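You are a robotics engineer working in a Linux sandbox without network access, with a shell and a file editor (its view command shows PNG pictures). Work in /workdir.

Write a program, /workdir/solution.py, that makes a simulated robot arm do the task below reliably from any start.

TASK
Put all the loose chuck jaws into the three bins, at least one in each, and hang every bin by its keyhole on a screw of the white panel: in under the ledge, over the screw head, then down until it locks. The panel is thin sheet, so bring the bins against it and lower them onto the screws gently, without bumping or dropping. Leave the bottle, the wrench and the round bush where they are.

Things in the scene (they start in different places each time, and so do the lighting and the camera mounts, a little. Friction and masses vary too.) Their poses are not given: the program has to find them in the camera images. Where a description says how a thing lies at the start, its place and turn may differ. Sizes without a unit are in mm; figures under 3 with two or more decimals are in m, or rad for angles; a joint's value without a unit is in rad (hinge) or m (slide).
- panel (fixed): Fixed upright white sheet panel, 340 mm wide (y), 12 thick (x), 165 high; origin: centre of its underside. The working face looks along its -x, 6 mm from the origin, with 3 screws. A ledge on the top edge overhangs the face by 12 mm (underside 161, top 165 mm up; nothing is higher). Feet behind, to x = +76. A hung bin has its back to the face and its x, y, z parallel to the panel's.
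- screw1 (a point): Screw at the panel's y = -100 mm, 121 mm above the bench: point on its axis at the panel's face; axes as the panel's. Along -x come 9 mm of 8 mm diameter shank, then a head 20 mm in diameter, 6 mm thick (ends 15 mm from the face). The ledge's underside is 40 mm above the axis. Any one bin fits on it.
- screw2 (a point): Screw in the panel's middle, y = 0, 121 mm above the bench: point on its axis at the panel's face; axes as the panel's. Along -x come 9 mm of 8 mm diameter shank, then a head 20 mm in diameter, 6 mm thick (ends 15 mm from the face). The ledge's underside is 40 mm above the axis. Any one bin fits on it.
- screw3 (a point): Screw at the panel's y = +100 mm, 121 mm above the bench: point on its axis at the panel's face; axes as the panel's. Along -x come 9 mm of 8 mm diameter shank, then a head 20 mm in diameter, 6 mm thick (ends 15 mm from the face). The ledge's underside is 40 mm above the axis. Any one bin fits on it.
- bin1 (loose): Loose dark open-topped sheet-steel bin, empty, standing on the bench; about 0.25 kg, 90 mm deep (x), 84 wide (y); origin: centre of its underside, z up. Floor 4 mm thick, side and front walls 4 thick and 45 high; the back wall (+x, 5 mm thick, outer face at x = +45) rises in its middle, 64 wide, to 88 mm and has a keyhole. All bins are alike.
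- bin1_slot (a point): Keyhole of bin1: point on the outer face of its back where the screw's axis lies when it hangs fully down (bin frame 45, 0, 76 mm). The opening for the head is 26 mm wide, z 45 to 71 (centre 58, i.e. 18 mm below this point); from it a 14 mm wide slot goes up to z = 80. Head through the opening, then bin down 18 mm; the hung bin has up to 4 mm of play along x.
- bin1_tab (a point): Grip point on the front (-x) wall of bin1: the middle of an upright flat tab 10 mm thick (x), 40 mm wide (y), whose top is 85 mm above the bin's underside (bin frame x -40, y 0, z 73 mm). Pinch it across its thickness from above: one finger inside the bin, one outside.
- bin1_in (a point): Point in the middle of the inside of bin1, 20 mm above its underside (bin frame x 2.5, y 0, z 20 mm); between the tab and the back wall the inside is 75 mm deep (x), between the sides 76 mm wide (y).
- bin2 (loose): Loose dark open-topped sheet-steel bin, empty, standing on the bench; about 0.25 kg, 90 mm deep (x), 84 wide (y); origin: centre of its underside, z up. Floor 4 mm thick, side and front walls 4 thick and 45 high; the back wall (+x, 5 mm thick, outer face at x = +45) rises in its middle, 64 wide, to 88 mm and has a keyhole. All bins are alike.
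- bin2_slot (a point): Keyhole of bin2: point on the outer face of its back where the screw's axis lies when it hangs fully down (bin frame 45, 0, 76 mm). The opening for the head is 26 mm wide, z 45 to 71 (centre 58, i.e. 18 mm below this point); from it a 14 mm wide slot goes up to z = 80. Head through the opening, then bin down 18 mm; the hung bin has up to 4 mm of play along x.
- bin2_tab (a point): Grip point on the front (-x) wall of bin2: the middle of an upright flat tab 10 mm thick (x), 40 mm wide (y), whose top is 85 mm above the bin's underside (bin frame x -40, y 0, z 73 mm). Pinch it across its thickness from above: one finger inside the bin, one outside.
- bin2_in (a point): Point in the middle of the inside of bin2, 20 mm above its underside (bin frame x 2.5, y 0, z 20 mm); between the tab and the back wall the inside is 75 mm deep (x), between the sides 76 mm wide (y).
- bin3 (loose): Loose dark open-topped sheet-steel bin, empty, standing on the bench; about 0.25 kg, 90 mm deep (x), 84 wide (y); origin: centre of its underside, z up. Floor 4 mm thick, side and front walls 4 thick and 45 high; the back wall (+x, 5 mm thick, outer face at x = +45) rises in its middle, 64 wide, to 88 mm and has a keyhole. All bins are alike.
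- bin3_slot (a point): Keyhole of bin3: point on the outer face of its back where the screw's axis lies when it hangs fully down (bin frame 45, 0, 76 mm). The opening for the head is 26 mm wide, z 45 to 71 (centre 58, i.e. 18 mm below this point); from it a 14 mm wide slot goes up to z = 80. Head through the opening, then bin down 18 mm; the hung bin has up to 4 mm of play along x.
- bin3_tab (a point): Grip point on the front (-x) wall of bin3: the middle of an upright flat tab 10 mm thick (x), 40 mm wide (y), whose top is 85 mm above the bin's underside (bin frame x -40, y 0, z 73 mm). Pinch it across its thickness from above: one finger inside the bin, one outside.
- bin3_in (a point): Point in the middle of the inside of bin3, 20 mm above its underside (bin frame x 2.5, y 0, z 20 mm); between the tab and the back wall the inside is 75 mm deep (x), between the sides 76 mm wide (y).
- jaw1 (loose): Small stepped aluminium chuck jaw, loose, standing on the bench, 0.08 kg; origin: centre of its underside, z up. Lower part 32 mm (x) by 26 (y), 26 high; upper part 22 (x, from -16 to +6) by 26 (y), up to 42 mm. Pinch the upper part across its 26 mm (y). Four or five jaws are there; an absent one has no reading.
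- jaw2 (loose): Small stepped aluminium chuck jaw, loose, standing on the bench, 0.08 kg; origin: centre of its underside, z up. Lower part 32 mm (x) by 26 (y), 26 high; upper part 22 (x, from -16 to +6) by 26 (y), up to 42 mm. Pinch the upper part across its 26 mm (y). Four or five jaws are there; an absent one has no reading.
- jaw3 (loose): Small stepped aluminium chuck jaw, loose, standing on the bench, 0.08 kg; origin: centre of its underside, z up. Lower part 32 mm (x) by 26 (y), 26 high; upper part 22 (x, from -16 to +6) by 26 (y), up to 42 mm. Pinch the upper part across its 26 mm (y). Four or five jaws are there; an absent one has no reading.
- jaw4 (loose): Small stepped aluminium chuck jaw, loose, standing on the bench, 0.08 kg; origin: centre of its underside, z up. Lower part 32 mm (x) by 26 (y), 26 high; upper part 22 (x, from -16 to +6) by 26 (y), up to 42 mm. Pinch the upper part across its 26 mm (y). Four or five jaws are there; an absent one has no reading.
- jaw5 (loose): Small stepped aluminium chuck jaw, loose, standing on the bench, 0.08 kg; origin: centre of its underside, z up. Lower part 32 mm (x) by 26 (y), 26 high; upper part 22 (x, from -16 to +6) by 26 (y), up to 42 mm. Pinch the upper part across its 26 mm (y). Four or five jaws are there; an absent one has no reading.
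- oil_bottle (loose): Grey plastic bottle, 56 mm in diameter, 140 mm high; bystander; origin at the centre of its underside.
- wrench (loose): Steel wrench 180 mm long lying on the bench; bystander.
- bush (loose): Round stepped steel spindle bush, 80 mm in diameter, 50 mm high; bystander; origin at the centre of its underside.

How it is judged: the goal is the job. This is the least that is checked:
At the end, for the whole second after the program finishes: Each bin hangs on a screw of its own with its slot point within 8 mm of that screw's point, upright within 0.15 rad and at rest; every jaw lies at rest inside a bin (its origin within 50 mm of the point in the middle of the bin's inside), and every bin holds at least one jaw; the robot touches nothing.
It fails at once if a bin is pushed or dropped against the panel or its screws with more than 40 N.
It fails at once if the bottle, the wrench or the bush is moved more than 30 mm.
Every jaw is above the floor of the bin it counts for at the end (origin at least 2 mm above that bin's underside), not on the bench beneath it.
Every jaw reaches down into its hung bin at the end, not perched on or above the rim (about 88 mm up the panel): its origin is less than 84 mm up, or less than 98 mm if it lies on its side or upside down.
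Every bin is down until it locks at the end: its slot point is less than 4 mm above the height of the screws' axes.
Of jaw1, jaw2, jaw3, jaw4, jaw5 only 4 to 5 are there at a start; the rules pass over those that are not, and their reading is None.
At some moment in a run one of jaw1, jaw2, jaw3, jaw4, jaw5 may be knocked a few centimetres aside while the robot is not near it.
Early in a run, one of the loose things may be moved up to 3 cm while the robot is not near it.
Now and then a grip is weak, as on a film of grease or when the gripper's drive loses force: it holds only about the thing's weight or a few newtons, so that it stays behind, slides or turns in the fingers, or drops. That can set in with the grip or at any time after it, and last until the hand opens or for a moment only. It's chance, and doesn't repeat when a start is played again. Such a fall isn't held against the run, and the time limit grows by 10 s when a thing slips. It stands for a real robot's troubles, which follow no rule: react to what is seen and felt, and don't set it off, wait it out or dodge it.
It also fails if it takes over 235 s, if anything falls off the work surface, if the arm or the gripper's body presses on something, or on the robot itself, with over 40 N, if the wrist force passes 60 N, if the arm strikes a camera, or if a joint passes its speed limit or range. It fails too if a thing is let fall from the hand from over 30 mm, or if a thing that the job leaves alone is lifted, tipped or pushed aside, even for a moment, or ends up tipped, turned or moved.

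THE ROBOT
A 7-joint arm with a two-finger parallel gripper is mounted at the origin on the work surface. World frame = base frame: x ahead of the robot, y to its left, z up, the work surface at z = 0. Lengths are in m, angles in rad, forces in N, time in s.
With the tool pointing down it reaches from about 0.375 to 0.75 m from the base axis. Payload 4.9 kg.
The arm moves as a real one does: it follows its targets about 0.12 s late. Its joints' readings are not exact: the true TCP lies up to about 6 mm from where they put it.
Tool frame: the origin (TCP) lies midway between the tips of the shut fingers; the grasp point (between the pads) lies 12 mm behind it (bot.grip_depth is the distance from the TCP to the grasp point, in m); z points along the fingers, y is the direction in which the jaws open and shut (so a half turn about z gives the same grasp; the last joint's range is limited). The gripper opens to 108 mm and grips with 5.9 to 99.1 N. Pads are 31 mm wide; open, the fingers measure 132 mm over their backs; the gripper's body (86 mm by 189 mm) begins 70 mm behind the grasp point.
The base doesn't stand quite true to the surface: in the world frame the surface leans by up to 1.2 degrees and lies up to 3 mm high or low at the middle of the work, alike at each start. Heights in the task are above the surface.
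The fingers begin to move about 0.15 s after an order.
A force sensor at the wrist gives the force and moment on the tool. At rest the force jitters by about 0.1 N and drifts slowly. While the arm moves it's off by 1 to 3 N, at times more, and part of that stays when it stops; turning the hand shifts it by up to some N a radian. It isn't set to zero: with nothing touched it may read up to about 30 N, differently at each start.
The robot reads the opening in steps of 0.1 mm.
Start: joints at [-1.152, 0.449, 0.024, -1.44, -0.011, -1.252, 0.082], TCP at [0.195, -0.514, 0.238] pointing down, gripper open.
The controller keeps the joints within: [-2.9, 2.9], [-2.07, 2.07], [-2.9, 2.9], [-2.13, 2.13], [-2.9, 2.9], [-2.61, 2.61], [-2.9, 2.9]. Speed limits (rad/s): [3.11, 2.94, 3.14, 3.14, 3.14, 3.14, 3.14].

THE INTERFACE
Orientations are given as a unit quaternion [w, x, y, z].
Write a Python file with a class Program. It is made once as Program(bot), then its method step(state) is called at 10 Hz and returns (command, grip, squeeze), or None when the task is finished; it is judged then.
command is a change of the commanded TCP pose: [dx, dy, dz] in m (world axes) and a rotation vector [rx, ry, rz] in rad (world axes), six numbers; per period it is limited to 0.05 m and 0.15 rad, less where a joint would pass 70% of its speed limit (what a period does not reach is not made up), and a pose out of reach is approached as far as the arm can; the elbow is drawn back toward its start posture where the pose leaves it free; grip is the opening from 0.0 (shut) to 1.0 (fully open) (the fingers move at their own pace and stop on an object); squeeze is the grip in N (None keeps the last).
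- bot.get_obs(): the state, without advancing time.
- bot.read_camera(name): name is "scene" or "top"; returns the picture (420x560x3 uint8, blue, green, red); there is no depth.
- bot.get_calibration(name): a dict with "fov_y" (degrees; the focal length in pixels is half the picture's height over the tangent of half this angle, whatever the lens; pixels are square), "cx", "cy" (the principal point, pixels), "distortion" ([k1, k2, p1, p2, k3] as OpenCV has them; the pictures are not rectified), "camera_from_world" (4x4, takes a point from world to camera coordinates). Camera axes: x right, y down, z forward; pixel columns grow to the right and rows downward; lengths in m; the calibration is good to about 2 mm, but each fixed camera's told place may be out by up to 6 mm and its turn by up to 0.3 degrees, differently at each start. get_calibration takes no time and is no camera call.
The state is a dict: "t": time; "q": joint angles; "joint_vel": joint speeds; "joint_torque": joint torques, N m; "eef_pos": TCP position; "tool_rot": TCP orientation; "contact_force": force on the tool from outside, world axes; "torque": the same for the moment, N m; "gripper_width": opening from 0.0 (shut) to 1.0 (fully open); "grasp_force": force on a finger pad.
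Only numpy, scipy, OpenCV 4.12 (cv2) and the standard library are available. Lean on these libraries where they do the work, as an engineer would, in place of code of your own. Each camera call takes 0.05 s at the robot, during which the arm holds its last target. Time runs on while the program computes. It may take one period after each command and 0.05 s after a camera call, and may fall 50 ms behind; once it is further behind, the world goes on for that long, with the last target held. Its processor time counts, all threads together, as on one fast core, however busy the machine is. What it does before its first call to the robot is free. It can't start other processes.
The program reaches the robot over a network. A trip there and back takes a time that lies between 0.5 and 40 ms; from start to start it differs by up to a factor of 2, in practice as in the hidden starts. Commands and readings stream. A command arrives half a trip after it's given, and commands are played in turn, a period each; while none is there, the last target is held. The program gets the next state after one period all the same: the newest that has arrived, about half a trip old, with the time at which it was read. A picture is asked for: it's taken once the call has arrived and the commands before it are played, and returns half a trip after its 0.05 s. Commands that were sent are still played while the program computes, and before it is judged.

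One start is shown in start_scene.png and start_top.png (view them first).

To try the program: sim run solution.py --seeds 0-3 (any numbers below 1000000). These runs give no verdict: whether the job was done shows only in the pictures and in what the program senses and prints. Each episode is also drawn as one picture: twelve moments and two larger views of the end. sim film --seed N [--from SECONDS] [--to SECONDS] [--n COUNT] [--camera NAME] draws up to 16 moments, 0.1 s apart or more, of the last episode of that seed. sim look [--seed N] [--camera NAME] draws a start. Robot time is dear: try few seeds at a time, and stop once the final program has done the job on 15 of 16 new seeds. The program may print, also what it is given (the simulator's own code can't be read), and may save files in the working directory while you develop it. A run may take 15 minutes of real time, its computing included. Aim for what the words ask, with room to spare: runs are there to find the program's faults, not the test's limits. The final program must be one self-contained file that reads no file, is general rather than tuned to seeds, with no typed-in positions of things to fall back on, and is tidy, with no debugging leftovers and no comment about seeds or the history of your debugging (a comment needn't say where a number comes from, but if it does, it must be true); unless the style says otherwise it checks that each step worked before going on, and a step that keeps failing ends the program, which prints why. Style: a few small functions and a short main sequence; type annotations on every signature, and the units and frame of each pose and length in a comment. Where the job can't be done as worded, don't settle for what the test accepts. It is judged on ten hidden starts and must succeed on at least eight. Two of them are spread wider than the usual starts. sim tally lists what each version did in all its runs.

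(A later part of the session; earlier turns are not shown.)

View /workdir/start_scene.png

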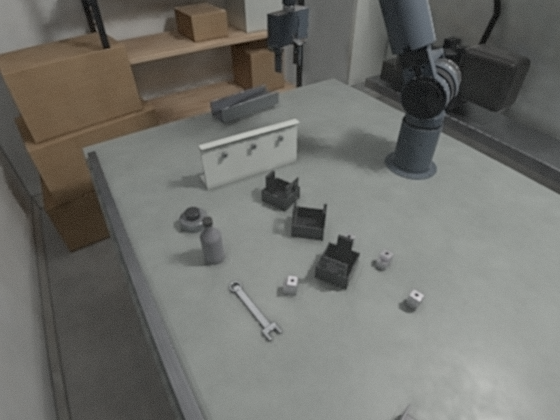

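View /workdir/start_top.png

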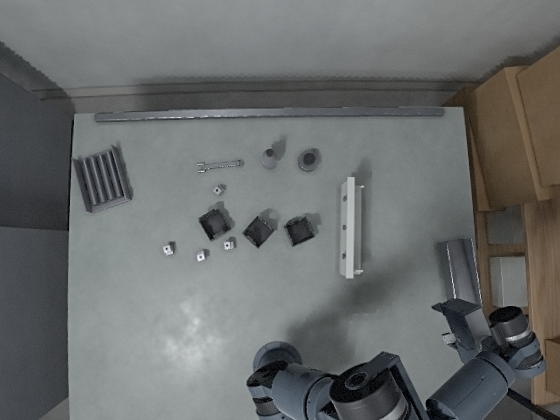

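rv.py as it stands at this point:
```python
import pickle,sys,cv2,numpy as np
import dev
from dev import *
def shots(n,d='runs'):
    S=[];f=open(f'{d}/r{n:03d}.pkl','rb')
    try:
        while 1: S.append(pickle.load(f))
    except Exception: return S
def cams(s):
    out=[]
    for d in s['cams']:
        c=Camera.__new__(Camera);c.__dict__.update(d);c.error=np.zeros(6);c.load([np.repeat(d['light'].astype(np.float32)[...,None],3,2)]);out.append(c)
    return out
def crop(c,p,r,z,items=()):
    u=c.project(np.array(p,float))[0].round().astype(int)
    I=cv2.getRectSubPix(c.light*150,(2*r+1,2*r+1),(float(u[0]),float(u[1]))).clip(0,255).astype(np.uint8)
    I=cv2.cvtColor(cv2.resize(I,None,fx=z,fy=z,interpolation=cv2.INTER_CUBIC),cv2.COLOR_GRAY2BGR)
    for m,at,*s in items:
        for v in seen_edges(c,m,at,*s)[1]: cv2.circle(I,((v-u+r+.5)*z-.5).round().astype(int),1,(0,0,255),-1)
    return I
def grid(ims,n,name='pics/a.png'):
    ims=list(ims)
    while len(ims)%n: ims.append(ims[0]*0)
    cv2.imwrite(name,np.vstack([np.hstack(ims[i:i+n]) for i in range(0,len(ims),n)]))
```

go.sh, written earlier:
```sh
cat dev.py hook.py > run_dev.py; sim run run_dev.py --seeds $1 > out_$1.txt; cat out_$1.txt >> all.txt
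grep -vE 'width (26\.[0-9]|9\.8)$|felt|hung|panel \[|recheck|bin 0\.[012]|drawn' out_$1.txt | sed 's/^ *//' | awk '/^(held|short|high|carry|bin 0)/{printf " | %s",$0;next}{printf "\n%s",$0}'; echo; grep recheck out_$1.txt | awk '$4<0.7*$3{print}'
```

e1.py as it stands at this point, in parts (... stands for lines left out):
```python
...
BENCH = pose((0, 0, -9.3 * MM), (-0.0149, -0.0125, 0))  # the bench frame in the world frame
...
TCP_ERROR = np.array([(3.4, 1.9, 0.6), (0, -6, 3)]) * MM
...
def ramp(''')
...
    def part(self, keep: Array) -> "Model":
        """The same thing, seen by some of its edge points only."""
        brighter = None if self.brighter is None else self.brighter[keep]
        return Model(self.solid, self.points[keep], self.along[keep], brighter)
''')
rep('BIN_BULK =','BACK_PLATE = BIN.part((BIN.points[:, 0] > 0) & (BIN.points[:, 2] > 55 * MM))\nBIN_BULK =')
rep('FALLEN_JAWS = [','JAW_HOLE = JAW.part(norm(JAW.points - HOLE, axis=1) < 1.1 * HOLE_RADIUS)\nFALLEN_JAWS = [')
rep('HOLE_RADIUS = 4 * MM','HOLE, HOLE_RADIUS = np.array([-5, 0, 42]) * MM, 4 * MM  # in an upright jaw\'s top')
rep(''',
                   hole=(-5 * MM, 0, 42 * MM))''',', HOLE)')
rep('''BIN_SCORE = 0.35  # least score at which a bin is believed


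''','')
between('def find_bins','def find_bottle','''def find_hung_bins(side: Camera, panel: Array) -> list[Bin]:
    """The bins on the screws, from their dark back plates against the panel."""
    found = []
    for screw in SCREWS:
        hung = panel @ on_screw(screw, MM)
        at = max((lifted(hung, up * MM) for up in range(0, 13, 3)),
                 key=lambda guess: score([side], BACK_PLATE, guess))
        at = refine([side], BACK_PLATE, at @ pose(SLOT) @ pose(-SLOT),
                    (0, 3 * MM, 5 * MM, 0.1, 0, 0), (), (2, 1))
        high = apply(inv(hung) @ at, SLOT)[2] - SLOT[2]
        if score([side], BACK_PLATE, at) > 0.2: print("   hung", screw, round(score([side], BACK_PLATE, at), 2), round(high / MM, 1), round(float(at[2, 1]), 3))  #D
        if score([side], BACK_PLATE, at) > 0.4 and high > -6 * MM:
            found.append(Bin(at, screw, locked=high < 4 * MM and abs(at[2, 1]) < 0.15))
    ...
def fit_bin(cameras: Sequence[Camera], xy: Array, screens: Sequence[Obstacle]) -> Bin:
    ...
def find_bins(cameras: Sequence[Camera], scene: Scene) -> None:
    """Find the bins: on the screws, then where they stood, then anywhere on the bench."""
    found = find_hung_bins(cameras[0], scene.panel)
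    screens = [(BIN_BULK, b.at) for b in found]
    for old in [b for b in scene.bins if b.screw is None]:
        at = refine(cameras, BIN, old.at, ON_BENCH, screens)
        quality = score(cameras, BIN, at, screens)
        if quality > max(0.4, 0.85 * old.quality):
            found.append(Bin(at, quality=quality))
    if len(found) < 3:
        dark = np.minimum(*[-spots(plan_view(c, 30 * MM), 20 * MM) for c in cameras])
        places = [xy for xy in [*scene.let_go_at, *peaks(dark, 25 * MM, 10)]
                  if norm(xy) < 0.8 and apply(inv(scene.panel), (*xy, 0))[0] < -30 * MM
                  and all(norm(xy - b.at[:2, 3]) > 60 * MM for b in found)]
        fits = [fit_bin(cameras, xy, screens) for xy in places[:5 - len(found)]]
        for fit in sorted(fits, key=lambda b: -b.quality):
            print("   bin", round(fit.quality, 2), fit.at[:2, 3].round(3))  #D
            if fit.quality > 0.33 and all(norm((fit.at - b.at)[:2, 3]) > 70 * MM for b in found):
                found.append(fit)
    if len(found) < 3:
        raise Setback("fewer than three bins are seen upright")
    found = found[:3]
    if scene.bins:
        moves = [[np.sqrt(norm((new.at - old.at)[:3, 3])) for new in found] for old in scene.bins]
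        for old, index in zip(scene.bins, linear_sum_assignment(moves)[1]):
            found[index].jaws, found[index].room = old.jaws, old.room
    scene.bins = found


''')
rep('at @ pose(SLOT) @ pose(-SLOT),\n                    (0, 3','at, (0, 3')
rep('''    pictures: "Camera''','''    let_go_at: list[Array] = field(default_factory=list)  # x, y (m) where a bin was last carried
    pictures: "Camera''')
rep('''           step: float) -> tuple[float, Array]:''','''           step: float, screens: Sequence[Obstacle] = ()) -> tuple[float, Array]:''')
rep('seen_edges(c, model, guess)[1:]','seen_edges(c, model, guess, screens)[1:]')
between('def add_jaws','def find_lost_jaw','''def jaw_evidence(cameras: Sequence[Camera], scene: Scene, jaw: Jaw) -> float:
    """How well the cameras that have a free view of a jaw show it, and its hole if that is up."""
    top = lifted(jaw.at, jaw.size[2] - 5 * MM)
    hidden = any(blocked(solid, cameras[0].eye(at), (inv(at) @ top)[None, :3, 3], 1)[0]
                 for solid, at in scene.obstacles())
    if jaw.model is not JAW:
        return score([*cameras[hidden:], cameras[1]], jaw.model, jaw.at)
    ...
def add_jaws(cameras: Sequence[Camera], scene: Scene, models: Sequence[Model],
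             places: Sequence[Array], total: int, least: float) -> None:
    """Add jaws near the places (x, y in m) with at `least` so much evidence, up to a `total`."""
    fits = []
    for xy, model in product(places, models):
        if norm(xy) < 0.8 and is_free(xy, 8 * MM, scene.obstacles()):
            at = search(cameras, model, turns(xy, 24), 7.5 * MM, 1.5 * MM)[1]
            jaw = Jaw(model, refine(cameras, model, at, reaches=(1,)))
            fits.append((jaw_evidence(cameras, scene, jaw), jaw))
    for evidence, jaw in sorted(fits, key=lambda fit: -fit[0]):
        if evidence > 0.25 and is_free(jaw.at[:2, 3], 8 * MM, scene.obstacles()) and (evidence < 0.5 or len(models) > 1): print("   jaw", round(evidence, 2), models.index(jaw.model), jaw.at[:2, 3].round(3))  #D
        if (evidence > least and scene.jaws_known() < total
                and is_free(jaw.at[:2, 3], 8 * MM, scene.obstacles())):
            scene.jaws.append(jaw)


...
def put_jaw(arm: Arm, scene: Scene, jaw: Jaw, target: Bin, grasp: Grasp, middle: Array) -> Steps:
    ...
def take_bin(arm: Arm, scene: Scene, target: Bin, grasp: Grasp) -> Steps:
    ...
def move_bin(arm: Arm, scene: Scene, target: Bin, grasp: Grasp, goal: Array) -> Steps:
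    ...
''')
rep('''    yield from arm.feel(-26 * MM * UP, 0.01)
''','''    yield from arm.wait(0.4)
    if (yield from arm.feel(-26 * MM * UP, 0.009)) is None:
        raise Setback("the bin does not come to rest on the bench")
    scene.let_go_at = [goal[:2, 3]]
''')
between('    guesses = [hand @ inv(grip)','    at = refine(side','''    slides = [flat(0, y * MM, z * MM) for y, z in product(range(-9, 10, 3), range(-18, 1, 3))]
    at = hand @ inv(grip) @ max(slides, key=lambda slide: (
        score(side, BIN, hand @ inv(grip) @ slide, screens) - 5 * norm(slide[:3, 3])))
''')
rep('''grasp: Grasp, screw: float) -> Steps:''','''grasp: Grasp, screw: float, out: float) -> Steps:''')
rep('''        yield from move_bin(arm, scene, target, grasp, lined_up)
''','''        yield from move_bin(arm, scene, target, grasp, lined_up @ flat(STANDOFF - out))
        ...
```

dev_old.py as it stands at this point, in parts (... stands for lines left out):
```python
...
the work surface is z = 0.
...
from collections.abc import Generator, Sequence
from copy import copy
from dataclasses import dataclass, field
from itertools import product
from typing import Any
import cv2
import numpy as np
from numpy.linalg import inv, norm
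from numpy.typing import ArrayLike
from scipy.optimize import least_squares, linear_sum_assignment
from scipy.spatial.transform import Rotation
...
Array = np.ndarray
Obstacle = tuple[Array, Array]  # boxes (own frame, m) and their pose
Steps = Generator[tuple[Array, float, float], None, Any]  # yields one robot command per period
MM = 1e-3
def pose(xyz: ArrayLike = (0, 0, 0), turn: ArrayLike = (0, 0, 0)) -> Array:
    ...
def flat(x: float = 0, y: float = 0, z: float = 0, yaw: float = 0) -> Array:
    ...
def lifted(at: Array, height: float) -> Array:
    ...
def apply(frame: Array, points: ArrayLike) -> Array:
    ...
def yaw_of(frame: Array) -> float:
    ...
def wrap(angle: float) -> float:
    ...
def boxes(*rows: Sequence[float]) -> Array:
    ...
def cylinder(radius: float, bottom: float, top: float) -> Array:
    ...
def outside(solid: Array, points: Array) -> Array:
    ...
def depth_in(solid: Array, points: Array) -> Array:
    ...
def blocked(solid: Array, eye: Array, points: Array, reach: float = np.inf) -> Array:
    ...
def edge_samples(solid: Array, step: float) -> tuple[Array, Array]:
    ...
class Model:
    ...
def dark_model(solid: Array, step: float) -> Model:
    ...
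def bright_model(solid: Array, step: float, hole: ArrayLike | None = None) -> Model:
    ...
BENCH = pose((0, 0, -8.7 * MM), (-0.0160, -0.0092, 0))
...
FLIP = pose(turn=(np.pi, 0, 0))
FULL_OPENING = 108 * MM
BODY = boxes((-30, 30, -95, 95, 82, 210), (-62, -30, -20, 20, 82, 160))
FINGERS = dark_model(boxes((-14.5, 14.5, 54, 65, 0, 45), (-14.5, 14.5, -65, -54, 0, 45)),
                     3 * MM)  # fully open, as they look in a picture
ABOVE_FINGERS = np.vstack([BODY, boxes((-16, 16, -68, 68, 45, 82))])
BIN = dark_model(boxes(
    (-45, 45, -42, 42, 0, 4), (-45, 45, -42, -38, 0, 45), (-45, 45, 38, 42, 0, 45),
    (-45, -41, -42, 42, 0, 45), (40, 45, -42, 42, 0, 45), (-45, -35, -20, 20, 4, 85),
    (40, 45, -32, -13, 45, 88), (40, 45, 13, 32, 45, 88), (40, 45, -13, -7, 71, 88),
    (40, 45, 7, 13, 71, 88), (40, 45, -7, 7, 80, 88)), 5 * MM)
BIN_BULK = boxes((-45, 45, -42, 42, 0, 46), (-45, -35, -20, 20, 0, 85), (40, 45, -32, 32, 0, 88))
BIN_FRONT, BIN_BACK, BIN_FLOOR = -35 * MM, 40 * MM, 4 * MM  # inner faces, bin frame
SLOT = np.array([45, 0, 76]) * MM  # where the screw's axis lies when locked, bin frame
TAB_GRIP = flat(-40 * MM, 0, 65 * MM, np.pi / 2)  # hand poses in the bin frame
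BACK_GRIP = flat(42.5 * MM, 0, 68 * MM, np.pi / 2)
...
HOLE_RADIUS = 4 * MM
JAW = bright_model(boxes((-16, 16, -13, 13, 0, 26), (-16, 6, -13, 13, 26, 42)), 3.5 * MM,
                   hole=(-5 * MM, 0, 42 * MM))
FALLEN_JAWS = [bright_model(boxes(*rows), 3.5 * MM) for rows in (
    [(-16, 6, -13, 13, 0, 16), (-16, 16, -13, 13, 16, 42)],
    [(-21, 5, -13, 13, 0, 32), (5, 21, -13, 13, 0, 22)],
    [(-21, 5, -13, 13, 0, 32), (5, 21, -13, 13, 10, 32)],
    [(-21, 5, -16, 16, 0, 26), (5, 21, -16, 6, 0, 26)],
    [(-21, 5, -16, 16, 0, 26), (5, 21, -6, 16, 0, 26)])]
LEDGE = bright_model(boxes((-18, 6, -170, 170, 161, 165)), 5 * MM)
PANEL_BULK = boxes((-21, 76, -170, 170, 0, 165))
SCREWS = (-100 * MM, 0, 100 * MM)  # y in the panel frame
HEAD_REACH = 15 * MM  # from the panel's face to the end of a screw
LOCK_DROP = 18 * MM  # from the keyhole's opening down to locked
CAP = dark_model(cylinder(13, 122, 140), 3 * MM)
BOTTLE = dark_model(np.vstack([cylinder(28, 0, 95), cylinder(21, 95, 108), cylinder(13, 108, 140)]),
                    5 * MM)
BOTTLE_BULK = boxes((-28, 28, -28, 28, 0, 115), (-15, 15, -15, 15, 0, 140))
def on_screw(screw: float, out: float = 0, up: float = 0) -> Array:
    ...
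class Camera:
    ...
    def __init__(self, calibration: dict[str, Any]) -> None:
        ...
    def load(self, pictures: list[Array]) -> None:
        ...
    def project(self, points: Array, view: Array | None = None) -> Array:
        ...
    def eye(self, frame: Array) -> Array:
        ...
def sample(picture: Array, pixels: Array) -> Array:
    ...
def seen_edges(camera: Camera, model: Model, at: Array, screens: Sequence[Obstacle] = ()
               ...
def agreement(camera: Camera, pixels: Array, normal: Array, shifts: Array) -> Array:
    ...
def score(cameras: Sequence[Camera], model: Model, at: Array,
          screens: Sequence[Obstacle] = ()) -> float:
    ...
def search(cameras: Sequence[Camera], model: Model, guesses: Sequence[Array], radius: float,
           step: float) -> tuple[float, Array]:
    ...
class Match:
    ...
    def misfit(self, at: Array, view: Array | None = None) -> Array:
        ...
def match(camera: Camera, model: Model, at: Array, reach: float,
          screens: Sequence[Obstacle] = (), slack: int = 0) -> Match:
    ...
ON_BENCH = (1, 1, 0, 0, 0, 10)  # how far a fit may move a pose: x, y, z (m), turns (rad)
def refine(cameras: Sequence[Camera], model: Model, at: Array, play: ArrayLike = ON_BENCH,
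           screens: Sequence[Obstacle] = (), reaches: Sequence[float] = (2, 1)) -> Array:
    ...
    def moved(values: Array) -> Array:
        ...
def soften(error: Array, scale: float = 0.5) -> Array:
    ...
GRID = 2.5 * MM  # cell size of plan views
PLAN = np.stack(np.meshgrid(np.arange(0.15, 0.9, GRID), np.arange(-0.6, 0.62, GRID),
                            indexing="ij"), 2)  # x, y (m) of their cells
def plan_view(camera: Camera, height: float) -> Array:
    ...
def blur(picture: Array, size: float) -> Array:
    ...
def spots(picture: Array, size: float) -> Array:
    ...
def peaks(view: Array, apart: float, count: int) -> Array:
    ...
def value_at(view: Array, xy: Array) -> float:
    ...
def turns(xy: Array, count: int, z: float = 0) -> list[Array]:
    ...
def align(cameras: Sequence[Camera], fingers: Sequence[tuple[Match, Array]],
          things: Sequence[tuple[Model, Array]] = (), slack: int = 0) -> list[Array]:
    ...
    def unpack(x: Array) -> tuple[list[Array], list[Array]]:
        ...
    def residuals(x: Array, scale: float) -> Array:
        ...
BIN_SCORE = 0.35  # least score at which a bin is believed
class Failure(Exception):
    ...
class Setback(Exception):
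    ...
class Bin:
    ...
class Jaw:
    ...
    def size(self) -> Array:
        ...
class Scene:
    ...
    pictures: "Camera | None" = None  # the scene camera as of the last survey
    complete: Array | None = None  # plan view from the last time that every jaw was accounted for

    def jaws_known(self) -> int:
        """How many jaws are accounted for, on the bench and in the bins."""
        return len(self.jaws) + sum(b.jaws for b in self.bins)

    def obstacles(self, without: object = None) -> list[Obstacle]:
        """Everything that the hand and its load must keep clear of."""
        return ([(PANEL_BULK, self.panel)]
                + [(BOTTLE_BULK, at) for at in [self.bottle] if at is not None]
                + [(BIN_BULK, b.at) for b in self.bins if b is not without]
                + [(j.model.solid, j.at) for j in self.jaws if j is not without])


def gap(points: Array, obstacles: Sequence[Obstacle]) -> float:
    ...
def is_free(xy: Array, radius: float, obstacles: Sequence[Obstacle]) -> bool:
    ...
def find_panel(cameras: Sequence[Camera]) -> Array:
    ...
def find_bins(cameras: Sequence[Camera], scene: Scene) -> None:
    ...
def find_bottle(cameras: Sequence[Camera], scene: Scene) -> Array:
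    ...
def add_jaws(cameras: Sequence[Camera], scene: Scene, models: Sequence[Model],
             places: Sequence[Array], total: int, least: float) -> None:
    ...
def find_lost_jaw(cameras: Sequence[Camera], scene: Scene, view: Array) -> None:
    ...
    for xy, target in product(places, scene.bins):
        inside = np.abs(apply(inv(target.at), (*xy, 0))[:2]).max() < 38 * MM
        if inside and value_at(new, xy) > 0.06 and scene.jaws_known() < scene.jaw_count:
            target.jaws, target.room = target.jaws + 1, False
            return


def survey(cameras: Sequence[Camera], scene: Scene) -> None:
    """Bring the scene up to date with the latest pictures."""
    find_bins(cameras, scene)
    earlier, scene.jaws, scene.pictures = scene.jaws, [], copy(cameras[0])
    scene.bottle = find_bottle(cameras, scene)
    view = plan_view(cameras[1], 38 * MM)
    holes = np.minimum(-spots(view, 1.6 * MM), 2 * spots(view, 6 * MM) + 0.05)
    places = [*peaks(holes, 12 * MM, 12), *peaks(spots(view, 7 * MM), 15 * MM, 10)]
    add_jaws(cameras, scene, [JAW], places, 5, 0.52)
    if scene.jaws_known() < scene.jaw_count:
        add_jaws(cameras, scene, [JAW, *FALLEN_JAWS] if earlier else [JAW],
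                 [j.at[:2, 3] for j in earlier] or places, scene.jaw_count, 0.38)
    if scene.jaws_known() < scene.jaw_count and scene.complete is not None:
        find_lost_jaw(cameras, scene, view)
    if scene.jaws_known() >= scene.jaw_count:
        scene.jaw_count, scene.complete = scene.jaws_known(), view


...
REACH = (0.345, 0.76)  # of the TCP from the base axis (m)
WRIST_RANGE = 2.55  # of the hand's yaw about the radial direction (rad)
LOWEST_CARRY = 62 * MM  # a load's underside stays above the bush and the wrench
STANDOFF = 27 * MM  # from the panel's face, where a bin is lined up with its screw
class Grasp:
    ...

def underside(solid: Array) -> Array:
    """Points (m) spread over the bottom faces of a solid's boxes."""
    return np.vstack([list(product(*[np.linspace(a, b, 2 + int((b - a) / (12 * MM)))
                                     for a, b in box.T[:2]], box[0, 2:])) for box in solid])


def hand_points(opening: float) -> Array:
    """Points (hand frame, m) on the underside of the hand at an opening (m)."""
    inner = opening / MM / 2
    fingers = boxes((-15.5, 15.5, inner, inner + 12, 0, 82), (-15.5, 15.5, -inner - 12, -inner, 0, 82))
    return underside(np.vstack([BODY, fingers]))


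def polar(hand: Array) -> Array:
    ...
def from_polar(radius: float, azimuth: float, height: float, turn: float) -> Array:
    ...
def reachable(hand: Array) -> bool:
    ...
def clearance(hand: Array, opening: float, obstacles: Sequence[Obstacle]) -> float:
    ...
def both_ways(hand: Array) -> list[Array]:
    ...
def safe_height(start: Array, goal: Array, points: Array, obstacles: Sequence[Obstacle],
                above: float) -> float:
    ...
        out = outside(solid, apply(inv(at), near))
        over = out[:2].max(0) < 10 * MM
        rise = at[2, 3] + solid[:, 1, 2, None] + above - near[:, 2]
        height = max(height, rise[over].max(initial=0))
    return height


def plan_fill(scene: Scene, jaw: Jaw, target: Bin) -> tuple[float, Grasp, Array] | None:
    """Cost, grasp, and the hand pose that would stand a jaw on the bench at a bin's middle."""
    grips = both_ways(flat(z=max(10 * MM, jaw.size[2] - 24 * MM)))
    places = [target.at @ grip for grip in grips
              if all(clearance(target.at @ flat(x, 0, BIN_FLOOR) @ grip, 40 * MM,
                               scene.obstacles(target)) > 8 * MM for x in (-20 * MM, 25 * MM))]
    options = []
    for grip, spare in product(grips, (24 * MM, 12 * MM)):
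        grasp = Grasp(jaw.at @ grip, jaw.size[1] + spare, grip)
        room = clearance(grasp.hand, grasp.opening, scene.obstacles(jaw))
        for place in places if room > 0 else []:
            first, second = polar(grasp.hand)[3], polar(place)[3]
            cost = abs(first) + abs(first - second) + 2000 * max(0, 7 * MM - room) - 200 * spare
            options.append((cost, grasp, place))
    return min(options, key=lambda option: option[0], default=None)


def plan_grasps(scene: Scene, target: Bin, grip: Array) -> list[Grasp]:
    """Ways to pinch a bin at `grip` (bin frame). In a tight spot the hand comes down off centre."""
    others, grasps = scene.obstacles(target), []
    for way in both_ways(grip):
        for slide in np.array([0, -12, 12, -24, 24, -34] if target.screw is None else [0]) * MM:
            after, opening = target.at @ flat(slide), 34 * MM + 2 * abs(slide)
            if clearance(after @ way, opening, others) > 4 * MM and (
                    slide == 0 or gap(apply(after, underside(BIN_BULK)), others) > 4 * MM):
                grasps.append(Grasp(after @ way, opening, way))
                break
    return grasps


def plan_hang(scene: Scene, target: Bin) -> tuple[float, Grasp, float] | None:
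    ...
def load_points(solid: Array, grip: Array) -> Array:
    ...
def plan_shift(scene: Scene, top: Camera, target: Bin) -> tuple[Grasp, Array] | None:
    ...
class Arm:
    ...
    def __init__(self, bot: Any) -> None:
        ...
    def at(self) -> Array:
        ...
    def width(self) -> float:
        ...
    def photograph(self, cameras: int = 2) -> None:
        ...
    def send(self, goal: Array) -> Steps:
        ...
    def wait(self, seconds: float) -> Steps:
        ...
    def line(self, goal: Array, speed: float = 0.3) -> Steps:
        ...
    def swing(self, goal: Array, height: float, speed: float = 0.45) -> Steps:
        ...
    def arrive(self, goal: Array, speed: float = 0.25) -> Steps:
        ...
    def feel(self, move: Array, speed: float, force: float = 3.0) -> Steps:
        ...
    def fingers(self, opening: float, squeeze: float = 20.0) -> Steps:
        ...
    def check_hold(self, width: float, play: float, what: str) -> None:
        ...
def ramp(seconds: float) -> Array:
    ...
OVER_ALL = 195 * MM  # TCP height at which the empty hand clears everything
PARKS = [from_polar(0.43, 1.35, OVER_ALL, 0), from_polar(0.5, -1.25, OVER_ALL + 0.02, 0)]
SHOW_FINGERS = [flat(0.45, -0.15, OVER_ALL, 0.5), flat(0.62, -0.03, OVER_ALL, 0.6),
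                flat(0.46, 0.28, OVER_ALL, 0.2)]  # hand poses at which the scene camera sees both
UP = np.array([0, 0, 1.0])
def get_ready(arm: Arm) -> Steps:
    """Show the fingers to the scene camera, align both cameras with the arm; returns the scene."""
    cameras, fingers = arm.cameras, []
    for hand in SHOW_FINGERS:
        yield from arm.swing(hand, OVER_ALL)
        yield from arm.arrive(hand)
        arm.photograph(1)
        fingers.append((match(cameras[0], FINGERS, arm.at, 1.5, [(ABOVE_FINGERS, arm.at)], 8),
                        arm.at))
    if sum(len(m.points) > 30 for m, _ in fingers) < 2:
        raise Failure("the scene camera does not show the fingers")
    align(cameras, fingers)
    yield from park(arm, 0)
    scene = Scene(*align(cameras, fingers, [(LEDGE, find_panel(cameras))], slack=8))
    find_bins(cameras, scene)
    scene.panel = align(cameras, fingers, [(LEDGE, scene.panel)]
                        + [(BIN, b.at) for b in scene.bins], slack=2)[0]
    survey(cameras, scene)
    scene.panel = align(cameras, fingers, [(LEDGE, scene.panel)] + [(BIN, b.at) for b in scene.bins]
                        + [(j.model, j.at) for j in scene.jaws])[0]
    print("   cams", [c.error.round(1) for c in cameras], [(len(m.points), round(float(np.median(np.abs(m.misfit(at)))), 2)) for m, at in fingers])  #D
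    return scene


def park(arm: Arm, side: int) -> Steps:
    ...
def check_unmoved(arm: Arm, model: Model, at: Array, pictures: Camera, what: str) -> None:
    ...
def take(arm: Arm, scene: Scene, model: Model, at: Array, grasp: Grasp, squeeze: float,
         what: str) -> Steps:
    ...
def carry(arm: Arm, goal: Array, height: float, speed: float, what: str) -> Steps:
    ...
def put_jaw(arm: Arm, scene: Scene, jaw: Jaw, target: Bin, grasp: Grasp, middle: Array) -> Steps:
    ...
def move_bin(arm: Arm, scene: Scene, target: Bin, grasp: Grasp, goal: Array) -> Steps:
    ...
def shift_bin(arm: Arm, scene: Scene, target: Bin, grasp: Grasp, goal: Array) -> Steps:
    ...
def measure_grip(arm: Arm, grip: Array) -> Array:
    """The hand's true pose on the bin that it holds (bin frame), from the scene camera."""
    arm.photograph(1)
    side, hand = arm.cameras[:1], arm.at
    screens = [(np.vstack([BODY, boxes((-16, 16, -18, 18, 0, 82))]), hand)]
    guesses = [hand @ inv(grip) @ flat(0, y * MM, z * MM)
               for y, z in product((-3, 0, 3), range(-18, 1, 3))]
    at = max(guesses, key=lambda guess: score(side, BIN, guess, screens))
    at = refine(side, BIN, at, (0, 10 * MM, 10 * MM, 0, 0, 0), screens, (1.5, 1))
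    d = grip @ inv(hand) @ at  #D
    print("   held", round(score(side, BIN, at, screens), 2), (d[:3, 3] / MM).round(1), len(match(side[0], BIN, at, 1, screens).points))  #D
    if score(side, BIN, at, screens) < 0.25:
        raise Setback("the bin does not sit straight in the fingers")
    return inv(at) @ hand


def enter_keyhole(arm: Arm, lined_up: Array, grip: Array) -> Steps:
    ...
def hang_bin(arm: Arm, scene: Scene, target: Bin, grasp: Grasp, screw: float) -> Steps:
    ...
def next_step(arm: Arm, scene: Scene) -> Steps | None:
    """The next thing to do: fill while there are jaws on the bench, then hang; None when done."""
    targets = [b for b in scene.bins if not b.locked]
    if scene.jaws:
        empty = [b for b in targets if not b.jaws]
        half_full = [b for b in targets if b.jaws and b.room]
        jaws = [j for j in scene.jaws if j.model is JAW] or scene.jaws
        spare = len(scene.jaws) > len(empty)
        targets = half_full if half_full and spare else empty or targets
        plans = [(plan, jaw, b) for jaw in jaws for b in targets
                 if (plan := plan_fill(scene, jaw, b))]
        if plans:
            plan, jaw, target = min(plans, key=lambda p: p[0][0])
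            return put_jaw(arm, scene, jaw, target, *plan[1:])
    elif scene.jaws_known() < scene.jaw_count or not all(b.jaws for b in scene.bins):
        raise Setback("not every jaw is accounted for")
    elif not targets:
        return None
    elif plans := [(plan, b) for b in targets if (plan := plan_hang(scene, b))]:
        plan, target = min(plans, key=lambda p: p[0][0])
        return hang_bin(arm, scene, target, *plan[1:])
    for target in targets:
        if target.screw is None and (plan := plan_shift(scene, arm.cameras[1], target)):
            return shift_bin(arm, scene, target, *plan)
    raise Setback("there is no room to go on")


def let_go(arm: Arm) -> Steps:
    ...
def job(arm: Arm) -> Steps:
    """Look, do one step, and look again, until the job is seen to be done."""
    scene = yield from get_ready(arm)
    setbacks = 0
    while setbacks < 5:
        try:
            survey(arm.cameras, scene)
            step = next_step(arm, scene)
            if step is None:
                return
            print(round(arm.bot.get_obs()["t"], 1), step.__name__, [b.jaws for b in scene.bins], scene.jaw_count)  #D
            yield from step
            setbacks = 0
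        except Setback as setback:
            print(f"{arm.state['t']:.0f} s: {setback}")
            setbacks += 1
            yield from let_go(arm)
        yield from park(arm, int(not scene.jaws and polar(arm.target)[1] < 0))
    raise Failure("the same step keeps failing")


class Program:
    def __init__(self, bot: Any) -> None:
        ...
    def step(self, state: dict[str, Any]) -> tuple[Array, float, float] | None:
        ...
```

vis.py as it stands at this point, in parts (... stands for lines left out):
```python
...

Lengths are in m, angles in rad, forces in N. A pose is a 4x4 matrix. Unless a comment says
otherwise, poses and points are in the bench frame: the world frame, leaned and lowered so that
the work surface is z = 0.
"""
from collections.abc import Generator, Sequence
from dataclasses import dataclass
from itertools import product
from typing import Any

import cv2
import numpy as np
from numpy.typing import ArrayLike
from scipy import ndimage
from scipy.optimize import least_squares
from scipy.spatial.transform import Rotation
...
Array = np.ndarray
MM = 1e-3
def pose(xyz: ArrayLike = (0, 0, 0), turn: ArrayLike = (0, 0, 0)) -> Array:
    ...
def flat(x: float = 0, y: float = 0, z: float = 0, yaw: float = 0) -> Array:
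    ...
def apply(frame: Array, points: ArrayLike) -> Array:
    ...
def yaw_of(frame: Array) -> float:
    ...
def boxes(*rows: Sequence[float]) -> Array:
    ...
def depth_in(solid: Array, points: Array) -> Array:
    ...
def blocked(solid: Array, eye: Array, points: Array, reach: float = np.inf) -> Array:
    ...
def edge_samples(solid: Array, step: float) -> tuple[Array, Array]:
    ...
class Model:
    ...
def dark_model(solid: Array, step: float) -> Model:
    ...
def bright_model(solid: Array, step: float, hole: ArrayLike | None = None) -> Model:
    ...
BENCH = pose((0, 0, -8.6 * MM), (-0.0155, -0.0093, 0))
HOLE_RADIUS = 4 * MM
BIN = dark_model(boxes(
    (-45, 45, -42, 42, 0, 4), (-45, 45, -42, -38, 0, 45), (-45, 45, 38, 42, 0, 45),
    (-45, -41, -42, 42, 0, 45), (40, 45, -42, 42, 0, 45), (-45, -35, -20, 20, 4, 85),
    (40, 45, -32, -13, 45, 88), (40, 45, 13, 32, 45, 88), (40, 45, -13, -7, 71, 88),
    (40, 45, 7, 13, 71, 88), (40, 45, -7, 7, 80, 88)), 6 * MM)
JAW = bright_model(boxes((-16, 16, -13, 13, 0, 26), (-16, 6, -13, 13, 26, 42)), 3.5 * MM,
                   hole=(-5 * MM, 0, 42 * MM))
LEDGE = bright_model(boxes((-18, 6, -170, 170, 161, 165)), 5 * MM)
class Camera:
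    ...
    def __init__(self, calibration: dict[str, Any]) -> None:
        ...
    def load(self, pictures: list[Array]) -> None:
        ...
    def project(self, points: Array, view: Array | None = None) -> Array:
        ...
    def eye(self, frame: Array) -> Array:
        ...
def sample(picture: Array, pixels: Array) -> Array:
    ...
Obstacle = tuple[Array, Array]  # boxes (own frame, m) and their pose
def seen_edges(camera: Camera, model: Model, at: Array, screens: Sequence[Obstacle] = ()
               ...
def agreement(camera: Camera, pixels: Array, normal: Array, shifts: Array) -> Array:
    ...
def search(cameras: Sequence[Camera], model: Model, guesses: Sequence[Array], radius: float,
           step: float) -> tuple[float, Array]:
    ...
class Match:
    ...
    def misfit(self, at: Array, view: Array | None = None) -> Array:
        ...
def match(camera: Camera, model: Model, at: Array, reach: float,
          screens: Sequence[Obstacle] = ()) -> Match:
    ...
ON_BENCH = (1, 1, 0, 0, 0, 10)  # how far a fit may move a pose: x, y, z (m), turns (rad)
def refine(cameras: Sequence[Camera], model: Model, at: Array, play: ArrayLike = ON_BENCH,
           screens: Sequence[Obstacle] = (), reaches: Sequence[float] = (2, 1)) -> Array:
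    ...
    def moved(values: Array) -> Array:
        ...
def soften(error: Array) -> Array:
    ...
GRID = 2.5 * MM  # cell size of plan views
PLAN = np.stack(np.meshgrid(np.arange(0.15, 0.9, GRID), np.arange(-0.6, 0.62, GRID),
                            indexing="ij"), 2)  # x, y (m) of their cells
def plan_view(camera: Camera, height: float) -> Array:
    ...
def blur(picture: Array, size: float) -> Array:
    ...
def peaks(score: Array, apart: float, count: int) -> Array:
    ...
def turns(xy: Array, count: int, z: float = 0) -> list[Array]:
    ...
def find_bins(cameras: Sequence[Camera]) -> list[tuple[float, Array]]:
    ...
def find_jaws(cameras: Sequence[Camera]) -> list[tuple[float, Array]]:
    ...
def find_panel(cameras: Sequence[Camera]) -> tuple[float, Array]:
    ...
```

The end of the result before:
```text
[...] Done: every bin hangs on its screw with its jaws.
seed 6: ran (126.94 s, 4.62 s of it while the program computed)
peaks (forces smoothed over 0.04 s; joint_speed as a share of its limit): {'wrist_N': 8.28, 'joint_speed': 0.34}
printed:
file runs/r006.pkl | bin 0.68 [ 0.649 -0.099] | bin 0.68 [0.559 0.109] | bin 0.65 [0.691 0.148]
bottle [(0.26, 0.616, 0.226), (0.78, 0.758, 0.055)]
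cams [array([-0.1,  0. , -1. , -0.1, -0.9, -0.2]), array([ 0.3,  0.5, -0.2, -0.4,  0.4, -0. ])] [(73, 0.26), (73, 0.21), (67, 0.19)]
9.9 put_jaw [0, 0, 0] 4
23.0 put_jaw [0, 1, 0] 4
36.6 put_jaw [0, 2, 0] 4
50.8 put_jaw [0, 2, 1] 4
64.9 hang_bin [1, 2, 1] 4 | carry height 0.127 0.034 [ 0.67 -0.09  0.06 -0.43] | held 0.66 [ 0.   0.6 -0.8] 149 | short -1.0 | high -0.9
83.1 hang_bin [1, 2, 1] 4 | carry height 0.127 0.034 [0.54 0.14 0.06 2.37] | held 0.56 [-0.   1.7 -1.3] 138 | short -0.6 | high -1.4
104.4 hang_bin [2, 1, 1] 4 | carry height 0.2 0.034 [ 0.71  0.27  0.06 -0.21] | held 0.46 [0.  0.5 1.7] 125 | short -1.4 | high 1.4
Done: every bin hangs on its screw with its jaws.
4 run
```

```bash
cd /workdir; cat > fin.py <<'E'
from rv import *
import re
ims=[]
for f in sys.argv[1:]:
    for seed,n in re.findall(r'seed (\d+): .*?file runs/r(\d+)',open(f).read(),re.S):
        S=shots(int(n));C=cams([s for s in S if s['n']==2][-1]);P=find_panel(cams(S[3]))
        I=np.hstack([crop(c,apply(P,[-.04,0,.09]),56,4) for c in C]);cv2.putText(I,seed,(5,25),0,.9,(0,255,255),2);ims.append(I)
grid(ims,2)
E
python3 fin.py out_3-6.txt >/dev/null; grep hung out_3-6.txt | sort | uniq -c | awk '{print $3,$4,$5,$6}' | tr '\n' ';'; ls pics/film*_5.png
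```

View /workdir/pics/a.png

```text
-0.1 0.51 2.5 0.023;-0.1 0.52 1.8 0.033;-0.1 0.56 0.1 -0.018;-0.1 0.56 0.4 -0.01;-0.1 0.57 0.1 -0.008;-0.1 0.57 0.3 0.009;-0.1 0.72 -1.2 -0.011;-0.1 0.75 -0.3 0.023;0 0.57 2.1 0.026;0 0.58 1.7 0.038;0 0.59 0.6 0.022;0 0.59 2.1 0.04;0 0.61 0.8 -0.001;0 0.61 0.9 0.019;0 0.71 -1.6 -0.014;0 0.71 -1.7 -0.011;0 0.73 -0.5 0.011;0 0.73 -0.6 0.016;0 0.73 -1.7 -0.011;0.1 0.6 -0.3 -0.03;0.1 0.62 2.1 0.018;0.1 0.72 -1.7 -0.002;0.1 0.72 -1.7 -0.003;0.1 0.73 -0.5 0.023;0.1 0.74 -0.5 0.02;pics/film_34_5.png
```

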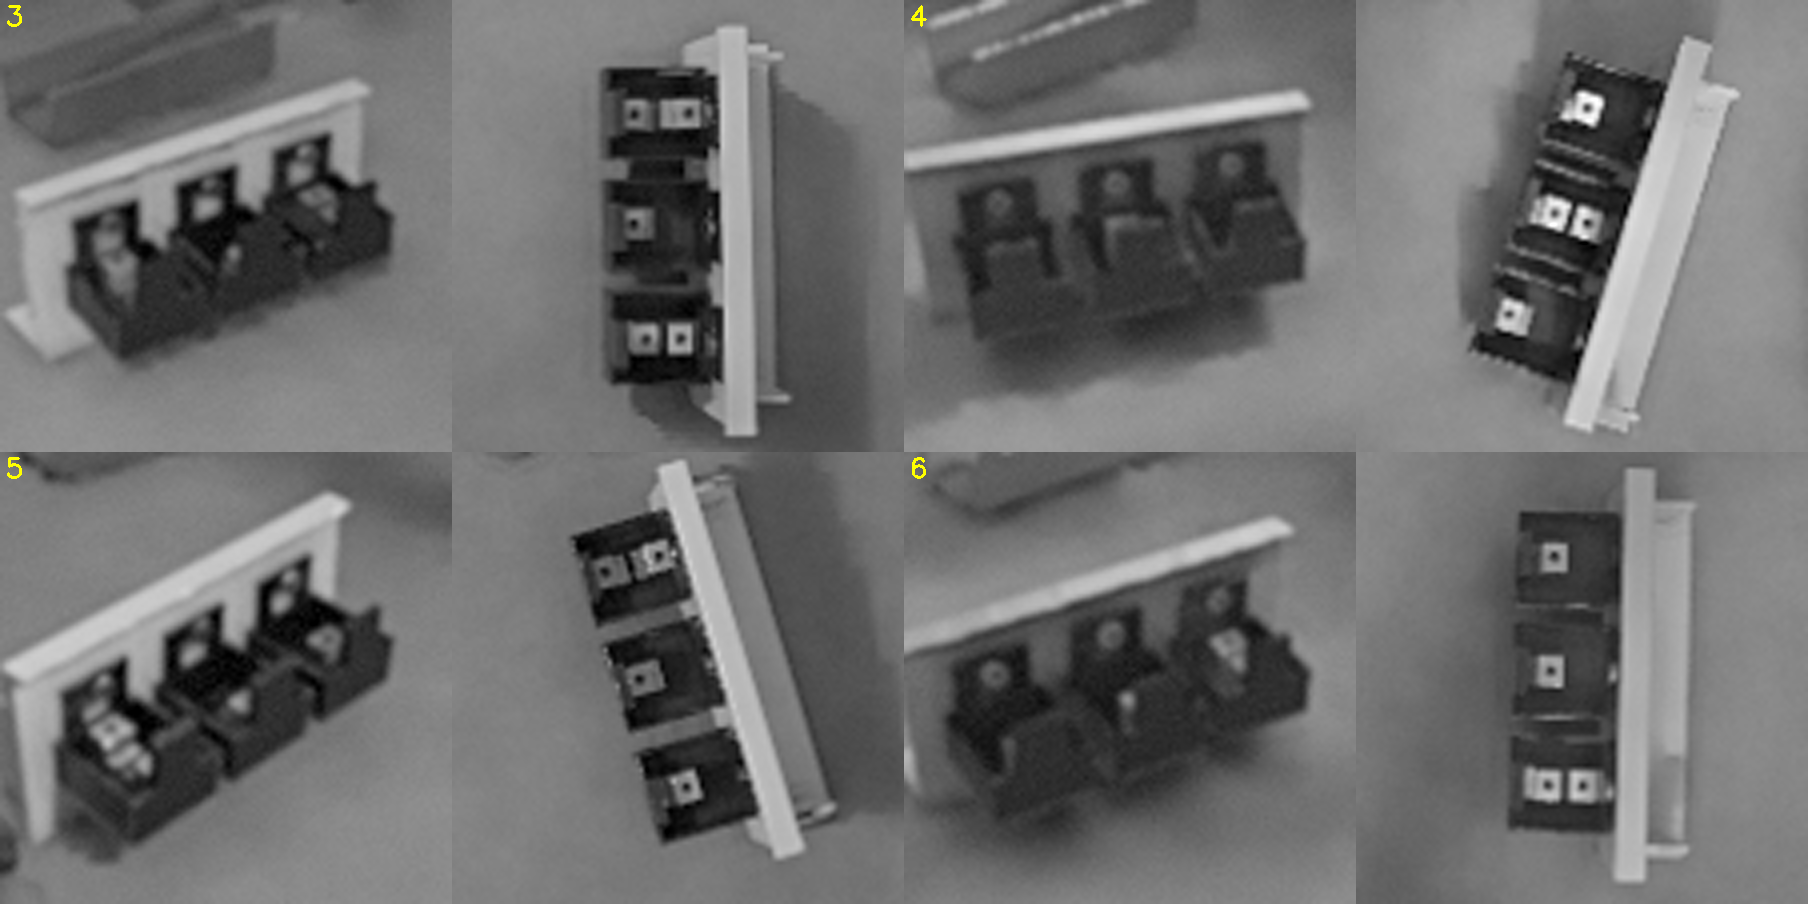

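```bash
cd /workdir; cat > e2.py <<'E'
exec(open('ed.py').read())
between('    slides = [flat(0, y * MM','    d = grip @ inv','''    slides = [flat(0, y * MM, z * MM) for y, z in product(range(-9, 10, 3), (0, -6, -10, -14, -18))]
    slide = max(slides, key=lambda s: score(side, BIN, hand @ inv(grip) @ s, screens)
                - 5 * norm(s[:3, 3]))
    # Unless the bin has slid down, its height is better known from the grasp than from a picture.
    play = (0, 10 * MM, 10 * MM if slide[2, 3] < 0 else 0, 0, 0, 0)
    at = refine(side, BIN, hand @ inv(grip) @ slide, play, screens, (1.5, 1))
''')
rep('score(side, BIN, at, screens) < 0.25','score(side, BIN, at, screens) < 0.15')
rep('locked=high < 4 * MM','locked=high < 5.5 * MM')
between('def plan_fill','def plan_grasps','''def jaw_grasps(scene: Scene, jaw: Jaw) -> list[tuple[float, Grasp]]:
    """Ways to pinch a jaw, with their costs; across its length only where it is hemmed in."""
    grasps = []
    for quarter, spare in product(range(4), (24 * MM, 12 * MM)):
        crosswise = quarter % 2
        grip = flat(z=max(10 * MM, jaw.size[2] - (24 + 6 * crosswise) * MM), yaw=quarter * np.pi / 2)
        width = jaw.size[1 - crosswise]
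        room = clearance(jaw.at @ grip, width + spare, scene.obstacles(jaw))
        if room > MM and width < 35 * MM:
            cost = 5 * crosswise + 2000 * max(0, 7 * MM - room) - 200 * spare
            grasps.append((cost, Grasp(jaw.at @ grip, width + spare, grip)))
    return grasps


def plan_fill(scene: Scene, jaw: Jaw, target: Bin) -> tuple[float, Grasp, Array] | None:
    """Cost, grasp, and the hand pose that would stand a jaw on the bench at a bin's middle."""
    options = []
    for (cost, grasp), way in product(jaw_grasps(scene, jaw), both_ways(np.eye(4))):
        held = lifted(way, grasp.grip[2, 3])
        if all(clearance(target.at @ flat(x, 0, BIN_FLOOR) @ held, 40 * MM,
                         scene.obstacles(target)) > 8 * MM for x in (-20 * MM, 25 * MM)):
            first, second = polar(grasp.hand)[3], polar(target.at @ held)[3]
            options.append((cost + abs(first) + abs(first - second), grasp, target.at @ held))
    return min(options, key=lambda option: option[0], default=None)


''')
rep('def hand_points','@cache\ndef hand_points')
rep('from itertools','from functools import cache\nfrom itertools')
rep('''            return put_jaw(arm, scene, jaw, target, *plan[1:])
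''','''            return put_jaw(arm, scene, jaw, target, *plan[1:])
        if not any(jaw_grasps(scene, jaw) for jaw in jaws):
            targets = sorted(scene.bins, key=lambda b: norm((b.at - jaws[0].at)[:2, 3]))
''')
rep('''        add_jaws(cameras, scene, [JAW, *FALLEN_JAWS] if earlier else [JAW],
                 [j.at[:2, 3] for j in earlier] or places, scene.jaw_count, 0.3)
    if scene.jaws_known() < scene.jaw_count and scene.complete is not None:
        find_lost_jaw(cameras, scene, view)
''','''        if scene.complete is None:
            add_jaws(cameras, scene, [JAW], places, scene.jaw_count, 0.32)
        else:
            find_lost_jaws(cameras, scene, view, [j.at[:2, 3] for j in earlier])
''')
between('def find_lost_jaw','def survey','''def find_lost_jaws(cameras: Sequence[Camera], scene: Scene, view: Array,
                   last_seen: Sequence[Array]) -> None:
    """Look for fallen jaws where jaws were last seen (x, y in m) or the plan view is brighter."""
    new = spots(view - scene.complete, 7 * MM)
    places = [xy for xy in peaks(new, 15 * MM, 6) if value_at(new, xy) > 0.015]
    print("   new", [(xy.round(3), round(float(value_at(new, xy)), 3)) for xy in places])  #D
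    add_jaws(cameras, scene, [JAW, *FALLEN_JAWS], [*last_seen, *places], scene.jaw_count, 0.3)
    for target in scene.bins:
        inside = [xy for xy in places if value_at(new, xy) > 0.06
                  and np.abs(apply(inv(target.at), (*xy, 0))[:2]).max() < 38 * MM]
        if inside and scene.jaws_known() < scene.jaw_count:
            target.jaws, target.room = target.jaws + 1, False
    if scene.jaws_known() < scene.jaw_count:
        raise Setback("a jaw is not to be seen")


''')
rep('''    for xy, model in product(places, models):
        if norm(xy) < 0.8 and is_free(xy, 8 * MM, scene.obstacles()):''','''    for xy, model in product(places, models):
        if scene.in_front(xy) and is_free(xy, 8 * MM, scene.obstacles()):''')
rep('''if norm(xy) < 0.8 and apply(inv(scene.panel), (*xy, 0))[0] < -30 * MM
                  and all(''','''if scene.in_front(xy) and all(''')
rep('''    def obstacles(self''','''    def in_front(self, xy: Array) -> bool:
        """Whether xy (m) lies before the panel's face and about within the arm's reach."""
        return norm(xy) < 0.8 and apply(inv(self.panel), (*xy, 0))[0] < -15 * MM

    def obstacles(self''')
rep('''    print("   cams"''','''    scene.bins = [fit_bin(cameras, b.at[:2, 3], scene.obstacles(b)[1:4]) for b in scene.bins]
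    print("   cams"''')
between('    setbacks = 0\n    while','class Program','''    stalls, best = 0, 0
    while stalls < 6:
        try:
            survey(arm.cameras, scene)
            step = next_step(arm, scene)
            if step is None:
                return
            print(round(arm.bot.get_obs()["t"], 1), step.__name__, [b.jaws for b in scene.bins], scene.jaw_count)  #D
            yield from step
        except Setback as setback:
            print(f"{arm.state['t']:.0f} s: {setback}")
            scene.let_go_at = [arm.at[:2, 3] + 40 * MM * scene.panel[:2, 0]]
            yield from let_go(arm)
        progress = sum(b.jaws + b.locked for b in scene.bins)
        stalls, best = 0 if progress > best else stalls + 1, max(best, progress)
        yield from park(arm, int(not scene.jaws and polar(arm.target)[1] < 0))
    raise Failure("six tries in a row have brought no progress")


''')
save()
E
python3 e2.py
cat > stage.py <<'E'

_n={'tip':0,'key':0,'low':0,'grip':0}
_ns=next_step
def _tip(arm,scene,jaw,yaw):
    f=jaw.at@flat(yaw=yaw)@flat(0,0,0,np.pi/2)
    arm.opening=0.001
    yield from arm.swing(f@flat(0,.04,.15),.15); yield from arm.arrive(f@flat(0,.04,.035))
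    yield from arm.line(f@flat(0,-.022,.035),.06); yield from arm.line(f@flat(0,-.015,.1))
def next_step(arm,scene):
    if _n['tip']<2:
        up=[j for j in scene.jaws if j.model is JAW]; yaw=(0,np.pi/2)[_n['tip']]
        c=[(gap(apply(j.at@flat(yaw=yaw+k),[[x,0,.02] for x in(-.06,-.03,.03,.06)]),scene.obstacles(j)),j,yaw+k) for j in up for k in(0,np.pi) if reachable(j.at@flat(yaw=yaw+k+np.pi/2))]
        _n['tip']+=1; return _tip(arm,scene,*max(c,key=lambda c:c[0])[1:])
    return _ns(arm,scene)
_ek=enter_keyhole
def enter_keyhole(arm,lined_up,grip):
    _n['key']+=1
    if _n['key']==1:
        yield from arm.arrive(lined_up@flat(.009)@grip,.03); raise Setback('STAGED set-down at the panel')
    g=yield from _ek(arm,lined_up,grip)
    if _n['key']==3: yield from arm.line(pose(.004*lined_up[:3,1])@arm.target,.003)
    return g
_mg=measure_grip
def measure_grip(arm,grip):
    _n['grip']+=1; g=_mg(arm,grip)
    return flat(0,.006)@g if _n['grip']==1 else g
E
cp hook.py hook0.py; cat stage.py >> hook.py; sh go.sh 6-7; cp hook0.py hook.py
```

```text

seed 6: ran (165.26 s, 8.11 s of it while the program computed)
peaks (forces smoothed over 0.04 s; joint_speed as a share of its limit): {'wrist_N': 17.21, 'joint_speed': 0.44}
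printed:
file runs/r008.pkl | bin 0.68 [ 0.649 -0.099] | bin 0.68 [0.559 0.109] | bin 0.65 [0.691 0.148]
bottle [(0.26, 0.616, 0.226), (0.78, 0.758, 0.055)]
cams [array([-0.1,  0. , -1. , -0.1, -0.9, -0.2]), array([ 0.3,  0.5, -0.2, -0.4,  0.4, -0. ])] [(73, 0.26), (73, 0.21), (67, 0.19)]
10.6 _tip [0, 0, 0] 4
jaw 0.3 0 [0.519 0.325]
new [(array([0.413, 0.32 ]), 0.158), (array([0.373, 0.272]), 0.094), (array([0.515, 0.325]), 0.065), (array([0.513, 0.247]), 0.062), (array([0.533, 0.272]), 0.041), (array([0.505, 0.285]), 0.039)]
jaw 0.37 1 [0.52  0.323]
jaw 0.35 0 [0.507 0.277]
jaw 0.34 0 [0.506 0.277]
18.9 _tip [0, 0, 0] 4
25.6 put_jaw [0, 0, 0] 4
38.5 put_jaw [0, 1, 0] 4
52.1 put_jaw [0, 2, 0] 4
66.3 put_jaw [0, 2, 1] 4
80.5 hang_bin [1, 2, 1] 4 | carry height 0.127 0.034 [ 0.67 -0.09  0.06 -0.43]
88 s: STAGED set-down at the panel | bin 0.64 [ 0.513 -0.16 ]
98.9 hang_bin [2, 1, 1] 4 | carry height 0.127 0.058 [ 0.53 -0.21  0.06  0.19] | held 0.67 [ 0.  -1.2  0. ] 144 | short 13.8 | held 0.66 [ 0.  -1.2 -0. ] 143 | short -1.0 | high -0.2
119.8 hang_bin [1, 2, 1] 4 | carry height 0.127 0.034 [0.54 0.14 0.06 2.37] | held 0.55 [0. 2. 0.] 134 | short -0.6 | high 0.4
142.4 hang_bin [2, 1, 1] 4 | carry height 0.2 0.034 [ 0.71  0.27  0.06 -0.21] | held 0.44 [-0.  -0.1 -0. ] 119 | short -1.5 | high -0.1
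Done: every bin hangs on its screw with its jaws.
seed 7: ran (215.48 s, 10.03 s of it while the program computed)
peaks (forces smoothed over 0.04 s; joint_speed as a share of its limit): {'wrist_N': 17.69, 'joint_speed': 0.43}
printed:
file runs/r009.pkl | bin 0.65 [0.439 0.115] | bin 0.58 [ 0.571 -0.092] | bin 0.55 [0.586 0.039] | bin 0.32 [0.581 0.049]
bottle [(0.35, 0.721, 0.046), (0.41, 0.746, -0.069)]
cams [array([ 0.7, -0.3,  0.1,  0.2,  0.8,  0.3]), array([ 0.3,  0.4, -0.2, -0.5,  0.6, -0.1])] [(76, 0.14), (66, 0.17), (68, 0.17)]
10.6 _tip [0, 0, 0] 5
18.8 _tip [0, 0, 0] 5
28.3 put_jaw [0, 0, 0] 5
42.9 put_jaw [0, 0, 1] 5
56.6 put_jaw [0, 0, 2] 5
70.7 put_jaw [1, 0, 2] 5
84.2 shift_bin [2, 0, 2] 5 | carry height 0.173 0.034 [ 0.57 -0.09  0.06  0.22] | bin 0.72 [0.62  0.193] | bin 0.72 [0.62  0.193]
99.6 put_jaw [2, 2, 0] 5
113.1 hang_bin [2, 2, 1] 5 | carry height 0.127 0.034 [0.45 0.35 0.06 0.05]
120 s: STAGED set-down at the panel | bin 0.64 [ 0.467 -0.136] | bin 0.64 [ 0.467 -0.136]
130.6 hang_bin [2, 1, 2] 5 | carry height 0.127 0.058 [ 0.46 -0.18  0.06  0.39] | held 0.63 [ 0.  -2.1  0. ] 152 | short 13.4 | held 0.59 [ 0. -2.  0.] 146 | short -1.5 | high -0.6
152.0 hang_bin [2, 2, 1] 5 | carry height 0.173 0.034 [ 0.65  0.36  0.06 -0.07] | held 0.44 [-0.  -0.7  0. ] 137 | short -1.2 | high 8.2 | high 8.3 | high 6.5
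175 s: the bin does not go down until it locks
179.3 shift_bin [1, 2, 2] 5 | carry height 0.127 0.034 [ 0.58  0.    0.06 -0.12] | bin 0.67 [0.622 0.195] | bin 0.67 [0.622 0.195] | bin 0.67 [0.622 0.195]
195.1 hang_bin [1, 2, 2] 5 | carry height 0.127 0.034 [0.62 0.34 0.06 0.86] | held 0.46 [ 0.  -1.2 -0. ] 121 | short -1.5 | high -0.0
Done: every bin hangs on its screw with its jaws.
2 run
```

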